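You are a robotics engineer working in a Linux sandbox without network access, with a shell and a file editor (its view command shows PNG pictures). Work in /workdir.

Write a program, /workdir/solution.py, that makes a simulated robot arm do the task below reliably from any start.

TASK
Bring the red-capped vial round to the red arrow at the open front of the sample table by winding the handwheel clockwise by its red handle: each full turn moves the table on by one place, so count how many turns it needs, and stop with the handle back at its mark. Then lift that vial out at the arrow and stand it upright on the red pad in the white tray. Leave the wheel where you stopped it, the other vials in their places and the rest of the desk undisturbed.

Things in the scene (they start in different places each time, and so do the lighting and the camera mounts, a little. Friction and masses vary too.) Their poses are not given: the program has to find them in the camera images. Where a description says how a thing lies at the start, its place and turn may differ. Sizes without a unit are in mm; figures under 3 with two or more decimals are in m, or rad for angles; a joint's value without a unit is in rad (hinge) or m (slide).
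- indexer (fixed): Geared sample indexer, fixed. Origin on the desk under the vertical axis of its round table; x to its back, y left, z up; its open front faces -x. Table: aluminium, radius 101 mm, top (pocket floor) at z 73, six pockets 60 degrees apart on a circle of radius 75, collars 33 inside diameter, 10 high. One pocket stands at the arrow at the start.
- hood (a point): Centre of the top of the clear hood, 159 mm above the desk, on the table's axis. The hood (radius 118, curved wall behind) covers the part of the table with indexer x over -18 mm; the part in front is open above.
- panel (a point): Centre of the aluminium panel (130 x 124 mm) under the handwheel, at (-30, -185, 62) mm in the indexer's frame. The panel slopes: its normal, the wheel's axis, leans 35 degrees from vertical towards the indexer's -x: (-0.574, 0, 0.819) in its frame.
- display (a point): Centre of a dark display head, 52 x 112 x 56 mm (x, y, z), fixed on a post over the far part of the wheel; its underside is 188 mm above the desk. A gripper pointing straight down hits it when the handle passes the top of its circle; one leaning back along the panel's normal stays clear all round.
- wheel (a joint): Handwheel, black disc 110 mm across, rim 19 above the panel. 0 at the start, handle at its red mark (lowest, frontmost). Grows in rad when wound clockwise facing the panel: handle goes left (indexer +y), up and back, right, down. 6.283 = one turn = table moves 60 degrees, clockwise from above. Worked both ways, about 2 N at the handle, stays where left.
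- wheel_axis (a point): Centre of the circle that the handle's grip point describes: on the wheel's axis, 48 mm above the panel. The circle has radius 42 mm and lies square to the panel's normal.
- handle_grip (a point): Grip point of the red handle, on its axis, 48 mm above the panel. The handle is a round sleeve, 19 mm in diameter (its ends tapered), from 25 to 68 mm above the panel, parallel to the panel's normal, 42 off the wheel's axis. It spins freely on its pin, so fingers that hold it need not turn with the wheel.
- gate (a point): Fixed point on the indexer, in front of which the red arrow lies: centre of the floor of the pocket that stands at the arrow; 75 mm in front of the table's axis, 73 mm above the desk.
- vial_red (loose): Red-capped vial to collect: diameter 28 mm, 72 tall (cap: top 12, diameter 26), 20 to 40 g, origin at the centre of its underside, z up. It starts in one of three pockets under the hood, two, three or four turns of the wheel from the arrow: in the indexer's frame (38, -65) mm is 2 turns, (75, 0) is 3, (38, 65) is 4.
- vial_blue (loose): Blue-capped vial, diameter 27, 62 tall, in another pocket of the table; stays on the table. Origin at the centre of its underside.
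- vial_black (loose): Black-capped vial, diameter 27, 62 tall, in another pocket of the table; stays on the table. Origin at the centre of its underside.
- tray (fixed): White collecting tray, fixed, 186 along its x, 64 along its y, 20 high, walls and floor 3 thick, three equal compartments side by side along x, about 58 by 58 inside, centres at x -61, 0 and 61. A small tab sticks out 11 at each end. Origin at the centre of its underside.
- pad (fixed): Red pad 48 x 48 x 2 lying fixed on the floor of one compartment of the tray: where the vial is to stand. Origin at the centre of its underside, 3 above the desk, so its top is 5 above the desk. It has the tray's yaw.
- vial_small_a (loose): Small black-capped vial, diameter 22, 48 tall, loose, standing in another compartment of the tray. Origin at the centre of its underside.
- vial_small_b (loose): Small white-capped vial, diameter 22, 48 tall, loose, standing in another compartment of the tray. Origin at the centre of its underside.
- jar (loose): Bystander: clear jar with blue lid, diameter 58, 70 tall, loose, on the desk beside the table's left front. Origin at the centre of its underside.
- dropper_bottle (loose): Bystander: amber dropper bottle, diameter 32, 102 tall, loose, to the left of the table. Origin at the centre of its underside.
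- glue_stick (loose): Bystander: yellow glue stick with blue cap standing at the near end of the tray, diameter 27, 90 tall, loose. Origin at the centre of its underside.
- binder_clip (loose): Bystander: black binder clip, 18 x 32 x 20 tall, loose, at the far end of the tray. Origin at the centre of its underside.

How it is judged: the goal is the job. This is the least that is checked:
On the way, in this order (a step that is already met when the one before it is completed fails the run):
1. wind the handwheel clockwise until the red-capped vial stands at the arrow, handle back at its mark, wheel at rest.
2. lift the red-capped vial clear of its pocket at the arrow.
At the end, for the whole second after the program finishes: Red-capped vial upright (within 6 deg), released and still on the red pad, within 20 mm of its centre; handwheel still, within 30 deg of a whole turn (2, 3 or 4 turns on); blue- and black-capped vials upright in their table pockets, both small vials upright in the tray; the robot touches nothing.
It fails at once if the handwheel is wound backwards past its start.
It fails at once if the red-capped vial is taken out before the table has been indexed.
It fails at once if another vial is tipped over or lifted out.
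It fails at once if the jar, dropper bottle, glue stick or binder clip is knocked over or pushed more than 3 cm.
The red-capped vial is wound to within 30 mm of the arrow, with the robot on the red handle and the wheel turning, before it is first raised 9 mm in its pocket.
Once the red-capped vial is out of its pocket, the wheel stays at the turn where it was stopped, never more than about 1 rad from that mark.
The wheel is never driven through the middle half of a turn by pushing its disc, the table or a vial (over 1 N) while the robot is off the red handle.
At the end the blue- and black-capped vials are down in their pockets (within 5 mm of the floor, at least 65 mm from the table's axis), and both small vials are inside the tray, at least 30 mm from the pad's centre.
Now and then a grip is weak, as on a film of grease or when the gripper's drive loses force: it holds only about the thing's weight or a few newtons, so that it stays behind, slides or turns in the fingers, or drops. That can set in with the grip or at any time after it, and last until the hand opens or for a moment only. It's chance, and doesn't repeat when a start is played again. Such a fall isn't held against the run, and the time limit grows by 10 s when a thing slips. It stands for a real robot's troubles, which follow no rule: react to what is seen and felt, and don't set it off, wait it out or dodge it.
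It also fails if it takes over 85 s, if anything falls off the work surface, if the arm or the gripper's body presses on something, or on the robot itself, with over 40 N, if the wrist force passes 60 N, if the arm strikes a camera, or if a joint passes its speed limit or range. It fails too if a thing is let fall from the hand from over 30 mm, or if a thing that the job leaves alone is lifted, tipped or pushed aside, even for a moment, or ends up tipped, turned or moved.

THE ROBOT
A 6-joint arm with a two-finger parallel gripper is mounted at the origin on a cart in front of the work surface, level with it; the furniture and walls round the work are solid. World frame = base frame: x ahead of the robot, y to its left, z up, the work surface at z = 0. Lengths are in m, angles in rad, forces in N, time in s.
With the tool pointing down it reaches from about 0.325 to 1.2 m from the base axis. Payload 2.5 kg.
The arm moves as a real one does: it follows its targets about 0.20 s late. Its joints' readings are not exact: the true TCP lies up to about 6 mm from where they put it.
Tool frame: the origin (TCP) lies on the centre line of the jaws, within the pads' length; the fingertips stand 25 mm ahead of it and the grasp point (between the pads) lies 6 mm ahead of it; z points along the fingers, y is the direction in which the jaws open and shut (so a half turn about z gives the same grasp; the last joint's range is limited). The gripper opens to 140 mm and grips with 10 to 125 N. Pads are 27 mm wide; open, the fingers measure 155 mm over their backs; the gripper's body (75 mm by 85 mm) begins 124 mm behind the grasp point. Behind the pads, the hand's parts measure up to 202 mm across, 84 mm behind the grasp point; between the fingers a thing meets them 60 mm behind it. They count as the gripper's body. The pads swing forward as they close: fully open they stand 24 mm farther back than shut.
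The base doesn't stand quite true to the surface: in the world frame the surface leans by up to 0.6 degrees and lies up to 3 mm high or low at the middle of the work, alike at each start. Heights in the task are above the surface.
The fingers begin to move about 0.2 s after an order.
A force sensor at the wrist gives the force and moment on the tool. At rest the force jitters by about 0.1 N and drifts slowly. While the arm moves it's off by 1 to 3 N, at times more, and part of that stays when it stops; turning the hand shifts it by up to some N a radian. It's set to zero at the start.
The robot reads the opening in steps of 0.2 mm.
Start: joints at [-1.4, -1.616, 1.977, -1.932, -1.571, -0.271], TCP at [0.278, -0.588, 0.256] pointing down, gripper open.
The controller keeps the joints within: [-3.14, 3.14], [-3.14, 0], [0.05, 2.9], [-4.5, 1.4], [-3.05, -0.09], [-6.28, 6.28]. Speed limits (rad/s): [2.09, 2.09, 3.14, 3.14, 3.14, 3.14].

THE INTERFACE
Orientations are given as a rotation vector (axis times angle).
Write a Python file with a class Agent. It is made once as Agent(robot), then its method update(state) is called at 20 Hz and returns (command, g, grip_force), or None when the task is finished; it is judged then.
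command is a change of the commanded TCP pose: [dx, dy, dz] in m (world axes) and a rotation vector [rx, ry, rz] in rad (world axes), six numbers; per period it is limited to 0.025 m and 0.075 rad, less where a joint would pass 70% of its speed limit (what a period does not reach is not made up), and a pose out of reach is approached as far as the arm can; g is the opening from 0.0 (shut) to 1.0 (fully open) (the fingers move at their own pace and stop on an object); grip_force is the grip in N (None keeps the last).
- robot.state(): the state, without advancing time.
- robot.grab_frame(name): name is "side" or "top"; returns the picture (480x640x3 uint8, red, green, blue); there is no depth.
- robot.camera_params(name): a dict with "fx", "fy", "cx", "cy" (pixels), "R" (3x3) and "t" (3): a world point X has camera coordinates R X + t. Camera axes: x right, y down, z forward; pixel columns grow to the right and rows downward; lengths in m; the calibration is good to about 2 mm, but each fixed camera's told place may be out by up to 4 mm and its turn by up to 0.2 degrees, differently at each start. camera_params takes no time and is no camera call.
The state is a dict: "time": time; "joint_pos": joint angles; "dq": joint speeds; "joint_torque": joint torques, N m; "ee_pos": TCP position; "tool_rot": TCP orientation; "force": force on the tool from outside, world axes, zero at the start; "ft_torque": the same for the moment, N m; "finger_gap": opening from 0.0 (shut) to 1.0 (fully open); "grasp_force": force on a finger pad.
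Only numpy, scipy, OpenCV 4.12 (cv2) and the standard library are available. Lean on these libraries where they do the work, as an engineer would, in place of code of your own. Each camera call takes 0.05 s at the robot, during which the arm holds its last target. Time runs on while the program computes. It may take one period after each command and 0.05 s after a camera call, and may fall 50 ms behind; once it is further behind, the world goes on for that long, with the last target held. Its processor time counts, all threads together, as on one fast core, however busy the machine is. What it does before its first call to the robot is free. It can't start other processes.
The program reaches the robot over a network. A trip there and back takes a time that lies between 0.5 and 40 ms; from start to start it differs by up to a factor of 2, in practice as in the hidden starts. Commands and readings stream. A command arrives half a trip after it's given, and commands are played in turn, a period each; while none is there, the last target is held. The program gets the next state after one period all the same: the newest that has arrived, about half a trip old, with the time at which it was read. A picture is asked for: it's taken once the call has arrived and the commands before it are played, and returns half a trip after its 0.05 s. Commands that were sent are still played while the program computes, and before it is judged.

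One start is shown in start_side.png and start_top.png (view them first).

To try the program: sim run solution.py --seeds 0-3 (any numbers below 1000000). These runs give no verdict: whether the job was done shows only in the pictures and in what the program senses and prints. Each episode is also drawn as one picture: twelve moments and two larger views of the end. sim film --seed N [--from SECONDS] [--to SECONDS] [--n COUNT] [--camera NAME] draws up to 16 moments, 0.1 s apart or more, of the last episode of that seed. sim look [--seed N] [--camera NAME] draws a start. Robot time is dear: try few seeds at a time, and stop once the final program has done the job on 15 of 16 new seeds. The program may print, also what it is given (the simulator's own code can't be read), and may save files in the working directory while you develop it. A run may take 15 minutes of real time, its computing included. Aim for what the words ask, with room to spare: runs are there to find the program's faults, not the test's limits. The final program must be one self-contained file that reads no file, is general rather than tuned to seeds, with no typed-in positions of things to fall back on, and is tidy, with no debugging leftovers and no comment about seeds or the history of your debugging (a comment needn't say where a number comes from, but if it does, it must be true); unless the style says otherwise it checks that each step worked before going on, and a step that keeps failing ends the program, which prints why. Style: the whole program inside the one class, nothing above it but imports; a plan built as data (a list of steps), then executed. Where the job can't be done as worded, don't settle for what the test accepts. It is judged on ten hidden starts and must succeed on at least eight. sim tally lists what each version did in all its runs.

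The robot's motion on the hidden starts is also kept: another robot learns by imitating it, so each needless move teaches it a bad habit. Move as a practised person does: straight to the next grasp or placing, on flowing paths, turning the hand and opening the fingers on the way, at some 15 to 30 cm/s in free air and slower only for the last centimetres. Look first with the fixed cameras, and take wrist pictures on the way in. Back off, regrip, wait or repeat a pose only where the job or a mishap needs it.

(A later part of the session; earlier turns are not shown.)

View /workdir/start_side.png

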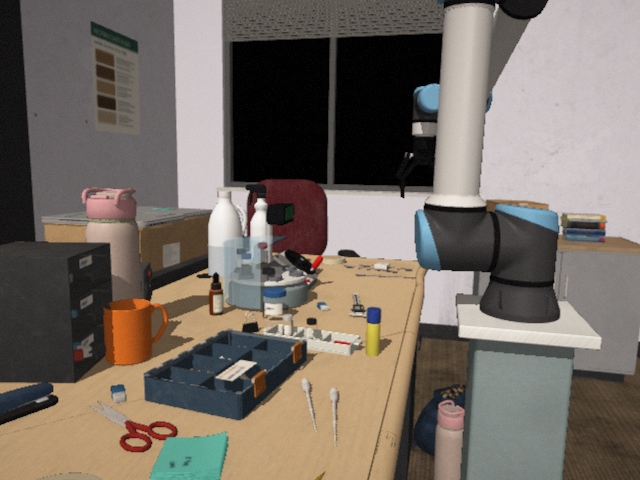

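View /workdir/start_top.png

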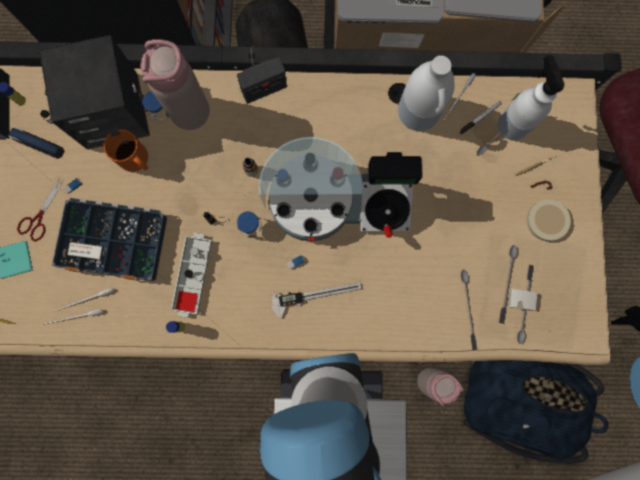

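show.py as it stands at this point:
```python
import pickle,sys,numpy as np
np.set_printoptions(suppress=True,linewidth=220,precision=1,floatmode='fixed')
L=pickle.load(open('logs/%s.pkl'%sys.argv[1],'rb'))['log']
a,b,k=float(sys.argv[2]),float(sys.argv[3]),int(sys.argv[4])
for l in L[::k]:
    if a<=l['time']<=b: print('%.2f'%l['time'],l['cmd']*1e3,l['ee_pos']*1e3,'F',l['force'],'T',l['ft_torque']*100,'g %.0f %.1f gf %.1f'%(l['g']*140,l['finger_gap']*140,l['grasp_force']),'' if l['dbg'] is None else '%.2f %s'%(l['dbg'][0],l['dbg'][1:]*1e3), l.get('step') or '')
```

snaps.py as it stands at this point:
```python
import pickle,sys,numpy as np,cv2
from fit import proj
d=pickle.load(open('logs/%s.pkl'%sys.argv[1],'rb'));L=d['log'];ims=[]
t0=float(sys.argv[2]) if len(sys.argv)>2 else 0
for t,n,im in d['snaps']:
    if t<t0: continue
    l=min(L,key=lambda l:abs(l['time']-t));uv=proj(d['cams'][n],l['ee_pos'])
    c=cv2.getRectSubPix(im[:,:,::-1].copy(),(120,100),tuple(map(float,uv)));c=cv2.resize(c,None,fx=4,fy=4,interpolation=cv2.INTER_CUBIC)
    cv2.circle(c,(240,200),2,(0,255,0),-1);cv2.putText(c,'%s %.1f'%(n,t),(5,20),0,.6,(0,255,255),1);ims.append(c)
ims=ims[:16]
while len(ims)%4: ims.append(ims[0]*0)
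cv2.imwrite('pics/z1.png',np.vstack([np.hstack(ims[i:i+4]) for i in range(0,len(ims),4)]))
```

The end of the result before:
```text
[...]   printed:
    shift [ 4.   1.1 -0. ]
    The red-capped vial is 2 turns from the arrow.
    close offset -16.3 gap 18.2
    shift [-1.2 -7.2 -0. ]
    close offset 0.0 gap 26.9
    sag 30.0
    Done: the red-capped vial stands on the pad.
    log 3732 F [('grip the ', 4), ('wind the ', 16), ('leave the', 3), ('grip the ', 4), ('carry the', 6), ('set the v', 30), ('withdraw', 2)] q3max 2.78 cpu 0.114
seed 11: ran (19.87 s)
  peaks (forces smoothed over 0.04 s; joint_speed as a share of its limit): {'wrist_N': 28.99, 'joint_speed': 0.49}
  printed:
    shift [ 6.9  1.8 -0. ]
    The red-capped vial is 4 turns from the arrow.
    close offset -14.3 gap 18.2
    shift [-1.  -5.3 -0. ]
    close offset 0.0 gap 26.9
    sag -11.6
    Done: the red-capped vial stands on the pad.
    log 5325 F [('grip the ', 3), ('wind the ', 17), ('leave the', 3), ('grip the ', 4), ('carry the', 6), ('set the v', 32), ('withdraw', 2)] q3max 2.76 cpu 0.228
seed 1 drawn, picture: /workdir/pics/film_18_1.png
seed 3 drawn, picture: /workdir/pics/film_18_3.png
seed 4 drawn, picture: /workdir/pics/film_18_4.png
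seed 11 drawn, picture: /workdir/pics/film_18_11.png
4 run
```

```bash
cd /workdir; python3 - <<'E'
import pickle
L=pickle.load(open('logs/9582.pkl','rb'))['log']
print([(round(l['time'],2),round(l['cpu'],3),l['step']) for l in L if l['cpu']>.02])
E
python3 show.py 9582 2.2 5.5 2;python3 show.py 9582 8 20 1; python3 snaps.py 3732 1; cp pics/z1.png pics/z2.png; python3 snaps.py 9582 1; python3 -c "
import cv2,numpy as np
cv2.imwrite('pics/z1.png',np.vstack([cv2.imread('pics/z1.png'),cv2.imread('pics/z2.png')]))"
```

View /workdir/pics/z1.png

View /workdir/pics/film_18_1.png

```text
[(0.0, 0.111, 'grip the handle'), (9.03, 0.282, 'grip the vial'), (12.89, 0.037, 'set the vial down'), (15.16, 0.053, 'withdraw')]
2.23 [ 503.6 -153.5  147.2] [ 472.3 -206.0  170.1] F [ 2.5  2.0 -0.2] T [ 0.8 96.5  2.7] g 68 68.1 gf 0.0  grip the handle
2.33 [ 516.5 -135.1  135.8] [ 484.5 -185.8  161.8] F [0.4 1.0 1.2] T [ -5.9 101.5   1.8] g 68 68.1 gf 0.0  grip the handle
2.42 [ 529.1 -119.0  122.9] [ 497.0 -166.1  152.5] F [-0.5 -0.0  0.6] T [-11.7 103.9   1.8] g 68 68.1 gf 0.0  grip the handle
2.52 [ 539.6 -108.1  110.3] [ 509.7 -147.4  141.9] F [-0.9  2.3  2.0] T [-14.4 106.7   3.7] g 68 68.1 gf 0.0  grip the handle
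2.62 [ 547.3 -102.0   99.2] [ 522.1 -130.7  130.0] F [0.3 1.9 1.7] T [-14.4 106.1   5.7] g 68 68.1 gf 0.0  grip the handle
2.73 [552.2 -99.7  91.0] [ 533.1 -117.3  117.8] F [0.6 0.1 1.0] T [-12.5 105.7   6.1] g 68 68.1 gf 0.0  grip the handle
2.83 [554.1 -99.2  87.6] [ 541.9 -108.3  106.3] F [0.2 1.2 0.6] T [-13.8 105.4   6.8] g 68 68.1 gf 0.0  grip the handle
2.92 [554.1 -99.2  87.6] [ 548.2 -103.1   97.0] F [-0.1  1.1 -0.1] T [-16.4 107.1   4.4] g 60 68.1 gf 0.0  grip the handle
3.02 [554.1 -99.2  87.6] [ 551.7 -100.6   91.3] F [ 0.5  0.7 -0.1] T [-20.3 107.8   3.2] g 52 68.1 gf 0.0  grip the handle
3.12 [554.1 -99.2  87.6] [553.2 -99.6  88.8] F [0.1 0.8 0.3] T [-22.2 108.7   3.2] g 44 64.6 gf 0.0  grip the handle
3.23 [554.1 -99.2  87.6] [553.8 -99.3  88.0] F [-1.3 -2.1  1.8] T [-109.5  117.5  -44.6] g 36 56.6 gf 1.2  grip the handle
3.33 [554.1 -99.2  87.6] [554.1 -99.5  88.0] F [-0.3  0.3  1.3] T [-55.7 102.0 -16.0] g 28 48.5 gf 0.7  grip the handle
3.42 [554.1 -99.2  87.6] [554.2 -99.5  87.9] F [-0.1  0.4  1.5] T [-57.3 103.5 -18.1] g 20 40.7 gf 0.7  grip the handle
3.52 [554.1 -99.2  87.6] [554.2 -99.5  87.8] F [-0.6 -0.2  1.8] T [-69.7  96.1 -25.2] g 12 32.7 gf 0.9  grip the handle
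3.62 [554.1 -99.2  87.6] [554.3 -99.6  87.9] F [0.3 0.5 1.3] T [-49.0  94.6 -13.6] g 4 24.6 gf 0.6  grip the handle
3.73 [554.2 -98.8  87.7] [554.3 -99.5  87.9] F [-3.9  0.5  6.7] T [-19.7 127.0   5.6] g 0 18.2 gf 12.3  wind the wheel
3.83 [554.6 -97.1  88.2] [554.3 -99.5  87.9] F [-3.5 -0.3  5.7] T [-49.3 124.6 -11.1] g 0 18.2 gf 12.2  wind the wheel
3.92 [555.5 -94.1  89.3] [554.4 -99.2  88.0] F [-3.4 -1.6  4.4] T [-87.4 130.7 -31.1] g 0 18.2 gf 12.1  wind the wheel
4.03 [557.1 -89.9  90.9] [554.7 -98.0  88.4] F [-3.8 -1.7  4.1] T [-93.9 134.2 -34.9] g 0 18.2 gf 12.1  wind the wheel
4.12 [559.8 -84.8  93.5] [555.3 -95.7  89.1] F [-3.0 -2.3  3.7] T [-101.3  138.5  -38.6] g 0 18.2 gf 12.0  wind the wheel
4.22 [564.1 -79.3  97.2] [556.6 -92.2  90.5] F [-3.2 -2.7  3.0] T [-107.6  153.7  -40.6] g 0 18.2 gf 12.0  wind the wheel
4.33 [570.3 -74.3 102.2] [558.8 -87.8  92.5] F [-4.5 -2.3  3.8] T [-105.0  183.4  -36.0] g 0 18.2 gf 12.1  wind the wheel
4.42 [578.7 -70.6 108.4] [562.2 -82.7  95.5] F [-6.8 -2.5  5.4] T [-87.5 232.3 -21.3] g 0 18.2 gf 12.2  wind the wheel
4.53 [589.1 -69.8 115.7] [567.3 -77.6  99.7] F [-8.6  0.3  6.9] T [-33.5 295.7  14.8] g 0 18.2 gf 12.5  wind the wheel
4.62 [600.2 -73.3 122.9] [574.4 -73.5 105.0] F [-11.5   2.4   9.5] T [ 52.6 340.4  66.9] g 0 18.2 gf 12.8  wind the wheel
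4.72 [609.2 -80.5 128.2] [583.5 -71.3 111.5] F [-12.7   5.8  11.7] T [163.2 326.3 124.7] g 0 18.2 gf 12.9  wind the wheel
4.83 [615.4 -88.8 131.4] [593.7 -72.5 118.5] F [-10.1   9.6  11.3] T [261.8 232.2 170.0] g 0 18.2 gf 12.9  wind the wheel
4.92 [620.2 -97.9 133.5] [603.4 -77.2 124.7] F [-5.8  9.6  9.8] T [269.7 110.6 161.2] g 0 18.2 gf 12.6  wind the wheel
5.03 [ 623.4 -109.1  134.3] [611.2 -84.3 129.2] F [-2.9  7.0  9.1] T [205.5  55.9 121.0] g 0 18.2 gf 12.4  wind the wheel
5.12 [ 624.0 -122.2  133.0] [617.0 -92.9 132.1] F [-3.2  4.7  8.8] T [127.5  90.3  82.9] g 0 18.2 gf 12.3  wind the wheel
5.22 [ 620.8 -135.9  129.0] [ 621.0 -103.2  133.6] F [-6.5  4.6  9.4] T [ 82.7 177.2  67.0] g 0 18.2 gf 12.5  wind the wheel
5.33 [ 613.8 -146.6  122.7] [ 622.7 -115.2  133.1] F [-12.0   3.2  11.9] T [ 87.2 274.6  79.5] g 0 18.2 gf 12.8  wind the wheel
5.42 [ 605.1 -153.0  115.9] [ 621.3 -128.0  130.5] F [-14.8   3.8  13.7] T [133.1 331.8 111.2] g 0 18.2 gf 13.2  wind the wheel
8.03 [ 560.1 -136.7   87.2] [ 577.7 -151.8   97.6] F [ 2.1 -0.9  0.9] T [-113.6   26.6  -58.0] g 0 18.2 gf 11.6  wind the wheel
8.07 [ 558.4 -133.5   86.4] [ 573.5 -149.5   95.0] F [ 0.7 -2.4  0.2] T [-145.3   55.1  -70.3] g 0 18.2 gf 11.6  wind the wheel
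8.12 [ 557.1 -130.6   85.9] [ 569.8 -146.8   92.8] F [ 1.6 -3.6 -0.5] T [-161.0   87.5  -77.0] g 0 18.2 gf 11.7  wind the wheel
8.18 [ 556.1 -127.9   85.5] [ 566.5 -143.9   90.9] F [-0.0 -4.0 -0.3] T [-167.1  114.2  -76.9] g 0 18.2 gf 11.7  wind the wheel
8.22 [ 555.3 -125.6   85.3] [ 563.8 -140.7   89.4] F [-0.8 -3.0 -0.7] T [-156.1  127.7  -69.8] g 0 18.2 gf 11.7  wind the wheel
8.28 [ 554.7 -123.6   85.2] [ 561.5 -137.7   88.2] F [-1.9 -3.3  0.2] T [-154.8  149.7  -67.4] g 0 18.2 gf 11.8  wind the wheel
8.32 [ 554.4 -122.0   85.1] [ 559.7 -134.7   87.2] F [-2.2 -2.6  0.2] T [-141.4  154.1  -59.6] g 0 18.2 gf 11.8  wind the wheel
8.38 [ 554.1 -120.7   85.1] [ 558.2 -131.9   86.6] F [-1.7 -2.7  1.8] T [-129.2  150.2  -53.5] g 0 18.2 gf 11.8  wind the wheel
8.43 [ 554.0 -119.9   85.1] [ 557.0 -129.3   86.1] F [-1.5 -2.0  1.4] T [-112.0  138.5  -44.3] g 0 18.2 gf 11.8  wind the wheel
8.47 [ 554.0 -119.8   85.1] [ 556.1 -126.9   85.8] F [-1.1 -1.5  0.7] T [-100.6  127.3  -39.3] g 0 18.2 gf 11.8  wind the wheel
8.53 [ 554.0 -119.8   85.1] [ 555.4 -124.9   85.6] F [-1.1 -1.2  1.0] T [-90.3 117.2 -35.0] g 0 18.2 gf 11.8  wind the wheel
8.57 [ 554.0 -119.8   85.1] [ 554.9 -123.3   85.5] F [-0.1 -0.9  0.8] T [-80.4 103.9 -31.6] g 0 18.2 gf 11.8  wind the wheel
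8.62 [ 554.0 -119.8   85.1] [ 554.6 -122.1   85.4] F [ 0.2 -0.3  1.0] T [-72.9  91.9 -28.4] g 0 18.2 gf 11.8  wind the wheel
8.68 [ 554.0 -119.8   85.1] [ 554.4 -121.3   85.4] F [ 0.3 -0.7  0.6] T [-67.9  83.1 -27.0] g 0 18.2 gf 11.7  wind the wheel
8.72 [ 554.0 -119.8   85.1] [ 554.3 -120.8   85.3] F [ 0.7 -0.6  0.7] T [-65.3  76.3 -26.0] g 54 18.2 gf 11.7  leave the wheel
8.78 [ 554.0 -119.8   85.1] [ 554.2 -120.5   85.3] F [ 1.0 -0.5  0.6] T [-64.5  71.8 -24.8] g 54 18.2 gf 11.7  leave the wheel
8.82 [ 554.0 -119.8   85.1] [ 554.2 -120.3   85.3] F [ 1.1 -0.5  0.7] T [-62.3  65.9 -24.6] g 54 18.2 gf 11.7  leave the wheel
8.88 [ 554.0 -119.8   85.1] [ 554.2 -120.2   85.4] F [ 1.4 -0.4  0.7] T [-60.1  57.8 -24.6] g 54 18.2 gf 11.7  leave the wheel
8.93 [ 554.0 -119.8   85.1] [ 554.2 -120.1   85.4] F [ 1.4 -0.3  0.5] T [-60.2  55.1 -24.4] g 54 18.2 gf 11.7  leave the wheel
8.97 [ 554.0 -119.8   85.1] [ 554.1 -120.0   85.3] F [-0.4  0.9  0.2] T [-20.4 109.8   3.2] g 54 23.9 gf 0.0  leave the wheel
9.03 [ 553.2 -120.0   86.7] [ 554.0 -119.9   85.2] F [-0.1  0.8  0.2] T [-21.7 110.0   1.7] g 54 36.3 gf 0.0  grip the vial
9.14 [ 551.6 -120.2   89.8] [ 554.0 -119.9   85.1] F [0.0 0.9 0.3] T [-21.5 109.5   2.4] g 54 54.0 gf 0.0  grip the vial
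9.19 [ 549.2 -120.4   94.5] [ 553.9 -119.9   85.2] F [0.1 0.8 0.3] T [-22.2 109.0   1.9] g 54 54.0 gf 0.0  grip the vial
9.24 [ 546.1 -120.2  100.8] [ 553.7 -119.9   85.5] F [0.4 1.0 0.0] T [-23.0 108.7   2.4] g 54 54.0 gf 0.0  grip the vial
9.29 [ 542.5 -119.4  108.7] [ 553.1 -119.9   86.5] F [ 0.5  1.6 -0.5] T [-23.2 108.9   3.0] g 54 54.0 gf 0.0  grip the vial
9.34 [ 538.4 -117.4  118.1] [ 552.0 -120.0   88.6] F [ 0.0  0.5 -0.6] T [-23.1 110.1   2.1] g 54 54.0 gf 0.0  grip the vial
9.39 [ 534.2 -113.5  129.0] [ 550.4 -120.1   91.9] F [-0.1  0.7 -1.5] T [-25.2 110.6  -0.4] g 54 54.0 gf 0.0  grip the vial
9.44 [ 530.4 -106.9  140.7] [ 548.1 -120.0   96.6] F [0.1 0.8 0.1] T [-26.2 110.0  -0.6] g 54 54.0 gf 0.0  grip the vial
9.49 [527.8 -98.1 151.2] [ 545.3 -119.4  102.8] F [-0.1  0.8 -1.9] T [-30.1 113.3  -2.7] g 54 54.0 gf 0.0  grip the vial
9.54 [526.4 -87.7 160.4] [ 542.1 -118.0  110.4] F [-0.3  0.4 -0.4] T [-35.6 117.3  -4.0] g 54 54.0 gf 0.0  grip the vial
9.59 [526.0 -76.0 168.2] [ 538.7 -115.1  119.2] F [-0.9  0.3  0.3] T [-38.4 119.8  -5.7] g 54 54.0 gf 0.0  grip the vial
9.64 [526.5 -63.6 174.6] [ 535.6 -110.7  128.8] F [-1.5 -1.0 -0.6] T [-38.3 119.9  -5.5] g 54 54.0 gf 0.0  grip the vial
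9.69 [527.7 -50.8 180.0] [ 532.9 -104.3  138.4] F [ 0.2 -0.4  1.0] T [-36.7 115.3  -3.4] g 54 54.0 gf 0.0  grip the vial
9.74 [529.4 -37.6 184.4] [530.9 -96.2 147.6] F [-0.1 -0.6  1.2] T [-33.9 110.5  -2.5] g 54 54.0 gf 0.0  grip the vial
9.79 [531.5 -24.3 188.2] [529.7 -86.7 156.0] F [-0.9 -1.4  2.8] T [-30.0 103.7  -2.0] g 54 54.0 gf 0.0  grip the vial
9.84 [533.6 -10.8 191.5] [529.2 -75.9 163.4] F [-0.4 -0.7  2.3] T [-26.8  96.0  -0.0] g 54 54.0 gf 0.0  grip the vial
9.89 [535.8   2.7 194.4] [529.3 -64.3 169.9] F [-0.5 -0.5  1.0] T [-23.1  88.3   1.1] g 54 54.0 gf 0.0  grip the vial
9.94 [538.1  16.3 196.7] [530.1 -52.1 175.7] F [-0.4  0.3 -0.1] T [-20.7  77.7   1.2] g 54 54.0 gf 0.0  grip the vial
9.99 [540.3  30.0 198.2] [531.3 -39.4 180.7] F [-0.0  1.1 -0.3] T [-16.6  67.9   1.6] g 54 54.0 gf 0.0  grip the vial
10.04 [542.5  43.8 198.2] [532.9 -26.4 185.0] F [1.8 0.4 1.5] T [-14.2  56.7   1.3] g 54 54.0 gf 0.0  grip the vial
10.09 [544.7  57.1 195.2] [534.7 -13.3 188.8] F [1.7 0.7 0.6] T [-12.2  45.6   1.7] g 54 54.0 gf 0.0  grip the vial
10.14 [546.1  65.9 186.6] [536.7   0.1 191.9] F [ 1.9 -0.5  2.1] T [-10.6  33.7   1.8] g 54 54.0 gf 0.0  grip the vial
10.19 [546.3  67.0 175.3] [538.9  13.6 194.2] F [0.5 2.2 3.3] T [-6.6 23.1  1.5] g 54 54.0 gf 0.0  grip the vial
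10.24 [546.3  67.0 165.0] [541.1  27.0 195.2] F [1.3 1.2 3.7] T [ 5.5 12.1  2.3] g 54 54.0 gf 0.0  grip the vial
10.29 [546.3  67.0 155.8] [543.2  39.3 193.8] F [3.5 1.2 3.0] T [25.1  0.6  4.0] g 54 54.0 gf 0.0  grip the vial
10.34 [546.3  67.0 147.9] [544.8  49.0 189.5] F [2.7 1.5 2.3] T [28.7 -5.1  2.2] g 54 54.0 gf 0.0  grip the vial
10.39 [546.3  67.0 141.2] [545.7  55.8 182.7] F [1.6 2.4 1.1] T [23.1 -5.8  1.8] g 54 54.0 gf 0.0  grip the vial
10.44 [546.3  67.0 135.8] [546.2  60.2 174.7] F [0.6 1.8 1.8] T [16.5 -5.1  1.3] g 54 54.0 gf 0.0  grip the vial
10.49 [546.3  67.0 131.6] [546.4  62.9 166.3] F [ 1.9  1.0 -0.5] T [10.2 -3.6  1.9] g 54 54.0 gf 0.0  grip the vial
10.54 [546.3  67.0 128.7] [546.4  64.5 158.2] F [ 0.3  0.7 -1.4] T [ 6.7 -1.6  1.3] g 54 54.0 gf 0.0  grip the vial
10.59 [546.3  67.0 128.0] [546.4  65.5 150.8] F [ 1.5  1.2 -0.8] T [ 4.3 -0.8  0.8] g 54 54.0 gf 0.0  grip the vial
10.64 [546.3  67.0 128.0] [546.3  66.1 144.4] F [ 0.5  0.5 -1.2] T [ 2.9 -0.4  1.4] g 50 54.0 gf 0.0  grip the vial
10.69 [546.3  67.0 128.0] [546.3  66.5 139.0] F [ 0.2  0.2 -0.8] T [ 2.0 -1.1  2.3] g 46 54.0 gf 0.0  grip the vial
10.74 [546.3  67.0 128.0] [546.2  66.7 135.0] F [ 0.4  1.2 -1.1] T [ 1.0 -0.9  1.7] g 42 54.0 gf 0.0  grip the vial
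10.79 [546.3  67.0 128.0] [546.1  66.8 132.3] F [ 0.1  1.7 -0.5] T [ 0.7 -1.3  2.2] g 38 54.0 gf 0.0  grip the vial
10.84 [546.3  67.0 128.0] [546.1  66.9 130.5] F [ 0.0  1.5 -0.0] T [ 0.4 -0.4  2.4] g 34 54.0 gf 0.0  grip the vial
10.89 [546.3  67.0 128.0] [546.2  66.9 129.5] F [ 0.5  1.2 -0.3] T [-0.2 -0.7  2.1] g 30 50.6 gf 0.0  grip the vial
10.94 [546.3  67.0 128.0] [546.2  66.9 128.9] F [0.5 1.3 0.2] T [ 0.9 -0.7  1.9] g 26 46.5 gf 0.0  grip the vial
10.99 [546.3  67.0 128.0] [546.2  66.9 128.5] F [ 0.5  0.9 -0.0] T [ 0.5 -0.4  2.4] g 22 42.6 gf 0.0  grip the vial
11.04 [546.3  67.0 128.0] [546.2  67.0 128.3] F [0.3 0.9 0.1] T [0.2 0.4 2.6] g 18 38.6 gf 0.0  grip the vial
11.09 [546.3  67.0 128.0] [546.3  67.0 128.2] F [0.4 0.9 0.0] T [0.6 0.6 2.0] g 14 34.5 gf 0.0  grip the vial
11.14 [546.3  67.0 128.0] [546.3  67.0 128.1] F [ 0.5  1.1 -0.1] T [-0.2  0.2  1.5] g 10 30.6 gf 0.0  grip the vial
11.19 [546.3  67.0 129.7] [546.3  66.9 128.1] F [-0.1  0.6  5.8] T [-24.1   4.4   1.5] g 0 26.9 gf 13.0  carry the vial
11.24 [546.3  67.0 133.2] [546.4  66.9 128.2] F [0.2 0.9 1.9] T [-5.2  6.0  1.1] g 0 26.9 gf 13.6  carry the vial
11.29 [546.3  67.0 138.5] [546.4  66.9 128.2] F [0.4 0.7 1.1] T [-9.2  3.3  1.5] g 0 26.9 gf 13.6  carry the vial
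11.34 [546.3  67.0 145.5] [546.2  67.0 128.5] F [ 0.3  1.3 -0.8] T [-0.0  1.0  2.2] g 0 26.9 gf 13.6  carry the vial
11.39 [546.3  67.0 154.2] [546.1  67.0 129.6] F [ 0.7  0.8 -1.5] T [ 0.5 -0.6  1.2] g 0 26.9 gf 13.6  carry the vial
11.44 [546.3  67.0 164.7] [546.1  67.0 131.8] F [ 0.1  0.2 -1.6] T [ 0.2 -0.1  1.6] g 0 26.9 gf 13.6  carry the vial
11.49 [546.2  67.0 177.0] [546.0  67.0 135.5] F [ 0.4  0.6 -1.8] T [ 0.5 -0.2  1.8] g 0 26.9 gf 13.6  carry the vial
11.54 [542.8  72.0 189.2] [546.1  67.0 140.7] F [-0.7  0.3 -0.9] T [0.4 0.1 2.3] g 0 26.9 gf 13.6  carry the vial
11.59 [535.8  82.3 195.3] [546.1  67.0 147.5] F [-1.1  1.3 -1.5] T [-0.5  0.7  1.5] g 0 26.9 gf 13.6  carry the vial
11.64 [528.0  93.7 197.6] [546.1  67.1 156.0] F [ 0.3 -0.8 -1.0] T [-10.1  -6.7   2.0] g 0 26.9 gf 13.6  carry the vial
11.69 [520.2 105.3 198.0] [545.6  68.2 165.7] F [ 0.6 -0.7 -1.4] T [-23.7 -16.2   1.5] g 0 26.9 gf 13.6  carry the vial
11.74 [514.5 118.1 197.8] [543.6  71.7 175.3] F [ 2.1 -1.9  1.6] T [-26.6 -19.2   1.6] g 0 26.9 gf 13.6  carry the vial
11.79 [511.2 131.7 197.4] [539.8  77.7 183.3] F [2.3 0.2 1.5] T [-21.2 -14.7   2.3] g 0 26.9 gf 13.6  carry the vial
11.84 [509.6 145.6 196.9] [534.6  85.7 188.9] F [ 0.5 -0.5  2.8] T [-16.4  -6.6   1.4] g 0 26.9 gf 13.6  carry the vial
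11.89 [509.0 159.5 196.3] [528.7  95.5 192.5] F [-0.8  1.5  2.6] T [-13.1   3.8   2.2] g 0 26.9 gf 13.6  carry the vial
11.94 [509.3 173.5 195.7] [523.3 106.5 194.6] F [ 0.6 -0.6  1.1] T [-9.4 11.1  1.8] g 0 26.9 gf 13.6  carry the vial
11.99 [510.3 187.5 195.0] [518.8 118.5 195.7] F [ 0.7 -1.2 -0.2] T [-6.4 11.5  1.4] g 0 26.9 gf 13.6  carry the vial
12.04 [511.7 201.4 194.3] [515.6 131.2 196.2] F [ 0.8  0.9 -0.1] T [-4.2 11.3  1.4] g 0 26.9 gf 13.6  carry the vial
12.09 [513.6 215.2 193.6] [513.5 144.3 196.2] F [ 1.2  1.0 -2.2] T [-2.3  9.2  1.4] g 0 26.9 gf 13.6  carry the vial
12.14 [515.7 229.0 192.9] [512.4 157.7 195.9] F [ 0.4  2.1 -0.7] T [-1.2  8.4  1.2] g 0 26.9 gf 13.6  carry the vial
12.19 [518.2 242.8 192.1] [512.1 171.2 195.6] F [-1.4  1.8  1.4] T [-0.9  7.3  2.1] g 0 26.9 gf 13.6  carry the vial
12.24 [520.9 256.5 191.3] [512.6 184.9 195.1] F [-0.2  1.3  0.9] T [-0.6  5.3  0.2] g 0 26.9 gf 13.6  carry the vial
12.29 [523.7 270.2 190.2] [513.6 198.6 194.5] F [0.7 0.4 0.1] T [-0.1  5.9  1.1] g 0 26.9 gf 13.6  carry the vial
12.34 [526.4 283.8 188.5] [515.2 212.3 193.9] F [ 1.5 -0.3 -0.6] T [0.2 4.1 0.9] g 0 26.9 gf 13.6  carry the vial
12.39 [529.2 297.3 186.1] [517.1 226.0 193.2] F [ 1.1 -0.1  0.1] T [0.1 2.5 1.4] g 0 26.9 gf 13.6  carry the vial
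12.44 [531.9 310.6 182.8] [519.3 239.7 192.4] F [ 0.8 -0.0  0.1] T [-0.4  1.5  1.8] g 0 26.9 gf 13.6  carry the vial
12.49 [534.5 323.7 178.3] [521.8 253.3 191.4] F [-1.1  0.6  1.3] T [1.3 1.2 1.0] g 0 26.9 gf 13.6  carry the vial
12.54 [537.1 336.1 172.5] [524.4 267.0 190.0] F [-0.5  0.8  1.5] T [1.0 0.3 1.8] g 0 26.9 gf 13.6  carry the vial
12.59 [539.4 347.5 164.7] [527.0 280.5 188.1] F [1.4 2.0 0.5] T [1.2 0.4 1.4] g 0 26.9 gf 13.6  carry the vial
12.64 [541.3 357.2 154.8] [529.7 293.9 185.5] F [0.9 0.7 1.3] T [ 2.7 -0.5  1.0] g 0 26.9 gf 13.6  carry the vial
12.69 [542.6 363.6 143.8] [532.4 307.1 182.0] F [-0.5  0.9  2.0] T [ 3.4 -0.2  0.7] g 0 26.9 gf 13.6  carry the vial
12.74 [543.3 367.1 132.7] [534.9 319.8 177.2] F [-0.8 -0.3  2.5] T [ 7.7 -1.4  0.8] g 0 26.9 gf 13.6  carry the vial
12.79 [543.6 368.3 122.3] [537.4 331.7 171.0] F [-0.0  0.5  1.8] T [14.1 -4.1  1.3] g 0 26.9 gf 13.6  carry the vial
12.84 [543.6 368.3 120.0] [539.5 342.2 163.3] F [1.0 2.5 1.6] T [19.6 -5.3  2.2] g 0 26.9 gf 13.6  carry the vial
12.89 [543.6 368.3 111.0] [541.1 350.8 154.3] F [1.6 2.1 0.7] T [22.4 -5.0 -0.2] g 0 26.9 gf 13.6  set the vial down
13.01 [543.6 368.3 102.0] [542.7 362.4 133.7] F [ 0.4  0.4 -0.7] T [12.6 -2.7  0.8] g 0 26.9 gf 13.6  set the vial down
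13.06 [543.6 368.3  93.0] [542.9 364.7 128.1] F [-0.0  1.7 -0.4] T [7.6 1.1 1.3] g 0 26.9 gf 13.6  set the vial down
13.11 [543.6 368.3  85.2] [543.3 366.2 123.0] F [0.4 2.3 1.3] T [ 6.0 -1.7  1.9] g 0 26.9 gf 13.6  set the vial down
13.16 [543.6 368.3  78.6] [543.7 367.1 116.9] F [-0.3  1.4  1.1] T [ 3.8 -2.5  1.3] g 0 26.9 gf 13.6  set the vial down
13.21 [543.6 368.3  73.3] [543.8 367.7 109.8] F [1.1 1.2 1.5] T [ 1.1 -2.5  1.0] g 0 26.9 gf 13.6  set the vial down
13.26 [543.6 368.3  69.2] [543.8 368.0 102.2] F [ 1.3  1.7 -0.7] T [ 0.7 -1.3  1.4] g 0 26.9 gf 13.6  set the vial down
13.31 [543.6 368.3  66.5] [543.8 368.1  94.7] F [ 1.5  1.8 -0.7] T [ 0.7 -0.8  1.8] g 0 26.9 gf 13.6  set the vial down
13.36 [543.6 368.3  65.4] [543.8 368.2  87.7] F [ 0.8  0.9 -0.6] T [-0.1 -1.0  1.5] g 0 26.9 gf 13.6  set the vial down
13.41 [543.6 368.3  64.5] [543.7 368.2  81.6] F [ 0.2  0.2 -1.4] T [0.2 0.0 1.1] g 0 26.9 gf 13.6  set the vial down
13.46 [543.6 368.3  63.6] [543.6 368.2  76.4] F [ 0.2 -0.1 -0.6] T [-0.2 -0.7  2.0] g 0 26.9 gf 13.6  set the vial down
13.51 [543.6 368.3  62.7] [543.5 368.2  72.4] F [ 0.2  0.7 -0.7] T [-0.2 -0.1  1.8] g 0 26.9 gf 13.6  set the vial down
13.56 [543.6 368.3  61.8] [543.4 368.2  69.5] F [ 0.3  0.4 -0.1] T [-0.8 -0.2  1.3] g 0 26.9 gf 13.6  set the vial down
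13.61 [543.6 368.3  60.9] [543.5 368.2  67.3] F [ 0.4  0.2 -0.6] T [ 0.5 -1.1  0.5] g 0 26.9 gf 13.6  set the vial down
13.66 [543.6 368.3  60.0] [543.5 368.2  65.7] F [ 0.9  0.6 -0.2] T [-0.0 -0.5  1.6] g 0 26.9 gf 13.6  set the vial down
13.71 [543.6 368.3  59.1] [543.5 368.3  64.4] F [ 0.2  0.8 -0.5] T [-0.5 -0.8  1.5] g 0 26.9 gf 13.6  set the vial down
13.76 [543.6 368.3  58.2] [543.5 368.3  63.2] F [ 0.7  0.8 -0.1] T [ 0.3 -0.7  1.5] g 0 26.9 gf 13.6  set the vial down
13.81 [543.6 368.3  57.3] [543.6 368.3  62.2] F [ 0.8  0.4 -0.5] T [-0.2  0.2  1.5] g 0 26.9 gf 13.6  set the vial down
13.86 [543.6 368.3  61.5] [543.9 368.4  61.5] F [-3.2 -1.3 19.8] T [-88.6 130.4  -1.3] g 0 26.9 gf 15.6  set the vial down
13.91 [543.6 368.3  61.5] [544.6 368.6  61.4] F [-5.5 -2.0 30.8] T [-113.5  201.5   -1.5] g 46 26.9 gf 16.4  set the vial down
13.96 [543.6 368.3  61.5] [545.2 368.8  61.2] F [-6.0 -1.8 35.4] T [-128.2  211.1   -2.0] g 46 26.9 gf 16.7  set the vial down
14.01 [543.6 368.3  61.5] [545.2 368.8  61.4] F [-2.1 -0.0 21.1] T [-37.6  84.4   0.9] g 46 26.9 gf 15.4  set the vial down
14.06 [543.6 368.3  61.5] [544.9 368.8  61.5] F [ 1.2  1.9 10.4] T [ 38.2 -36.1   2.4] g 46 26.9 gf 14.3  set the vial down
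14.11 [543.6 368.3  61.5] [544.6 368.7  61.6] F [1.5 1.2 6.4] T [ 13.5 -42.7   3.4] g 46 26.9 gf 13.9  set the vial down
14.16 [543.6 368.3  63.3] [544.2 368.5  61.5] F [0.4 1.0 0.4] T [-0.7  2.3  2.2] g 46 32.7 gf 0.0  withdraw
14.21 [543.6 368.3  66.8] [543.8 368.4  61.4] F [0.4 0.7 0.3] T [-1.1  1.2  1.3] g 46 44.4 gf 0.0  withdraw
14.26 [543.6 368.3  72.0] [543.6 368.3  61.4] F [0.4 0.6 0.1] T [-0.5 -0.3  1.9] g 46 46.0 gf 0.0  withdraw
14.31 [543.6 368.3  79.0] [543.5 368.3  61.8] F [ 0.4  0.7 -0.4] T [ 0.4 -0.2  1.3] g 46 46.0 gf 0.0  withdraw
14.36 [543.6 368.3  87.8] [543.5 368.2  63.0] F [-0.0  0.7 -0.5] T [0.4 0.4 1.4] g 46 46.0 gf 0.0  withdraw
14.41 [543.6 368.3  98.3] [543.4 368.2  65.3] F [ 0.2  1.2 -0.7] T [-0.1 -0.6  1.8] g 46 46.0 gf 0.0  withdraw
14.46 [543.6 368.3 108.1] [543.4 368.2  69.0] F [ 0.0  2.0 -1.5] T [ 0.2 -0.1  0.4] g 46 46.0 gf 0.0  withdraw
14.51 [543.6 368.3 116.8] [543.4 368.2  74.2] F [ 0.0  1.6 -2.1] T [0.3 0.2 1.0] g 46 46.0 gf 0.0  withdraw
14.56 [543.6 368.3 124.3] [543.4 368.2  81.0] F [-0.0  1.7 -1.6] T [0.0 0.4 1.7] g 46 46.0 gf 0.0  withdraw
14.61 [543.6 368.3 130.5] [543.6 368.3  89.0] F [ 1.0  1.2 -0.4] T [-0.2  0.2  1.1] g 46 46.0 gf 0.0  withdraw
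14.66 [543.6 368.3 135.5] [543.7 368.3  97.6] F [1.2 0.5 0.3] T [ 0.7 -1.0  0.9] g 46 46.0 gf 0.0  withdraw
14.71 [543.6 368.3 139.2] [543.9 368.4 106.0] F [0.4 1.3 0.5] T [ 0.5 -1.4  2.0] g 46 46.0 gf 0.0  withdraw
14.76 [543.6 368.3 141.5] [544.0 368.4 114.0] F [1.2 1.1 0.3] T [-0.3 -0.2  0.3] g 46 46.0 gf 0.0  withdraw
14.81 [543.6 368.3 141.5] [544.0 368.4 121.1] F [0.5 0.7 0.2] T [-0.5 -0.4  1.9] g 46 46.0 gf 0.0  withdraw
14.86 [543.6 368.3 141.5] [544.0 368.4 127.2] F [0.5 0.6 1.9] T [0.1 0.5 1.2] g 46 46.0 gf 0.0  withdraw
14.91 [543.6 368.3 141.5] [544.0 368.4 132.1] F [0.5 0.5 1.5] T [-0.3  0.0  2.2] g 46 46.0 gf 0.0  withdraw
14.96 [543.6 368.3 141.5] [544.0 368.4 135.7] F [0.0 0.0 0.5] T [ 1.0 -0.6  1.7] g 46 46.0 gf 0.0  withdraw
15.01 [543.6 368.3 141.5] [543.9 368.4 138.1] F [ 0.5 -0.1  0.9] T [ 0.3 -0.6  1.0] g 46 46.0 gf 0.0  withdraw
15.06 [543.6 368.3 141.5] [543.8 368.4 139.5] F [0.5 0.9 0.4] T [-0.1 -0.0  2.7] g 46 46.0 gf 0.0  withdraw
15.11 [543.6 368.3 141.5] [543.8 368.4 140.3] F [0.3 0.1 0.3] T [-0.8 -0.6  0.2] g 46 46.0 gf 0.0  withdraw
15.16 [543.6 368.3 141.5] [543.7 368.3 140.8] F [0.2 0.4 0.2] T [ 0.1 -0.5  1.4] g 46 46.0 gf 0.0  withdraw
```

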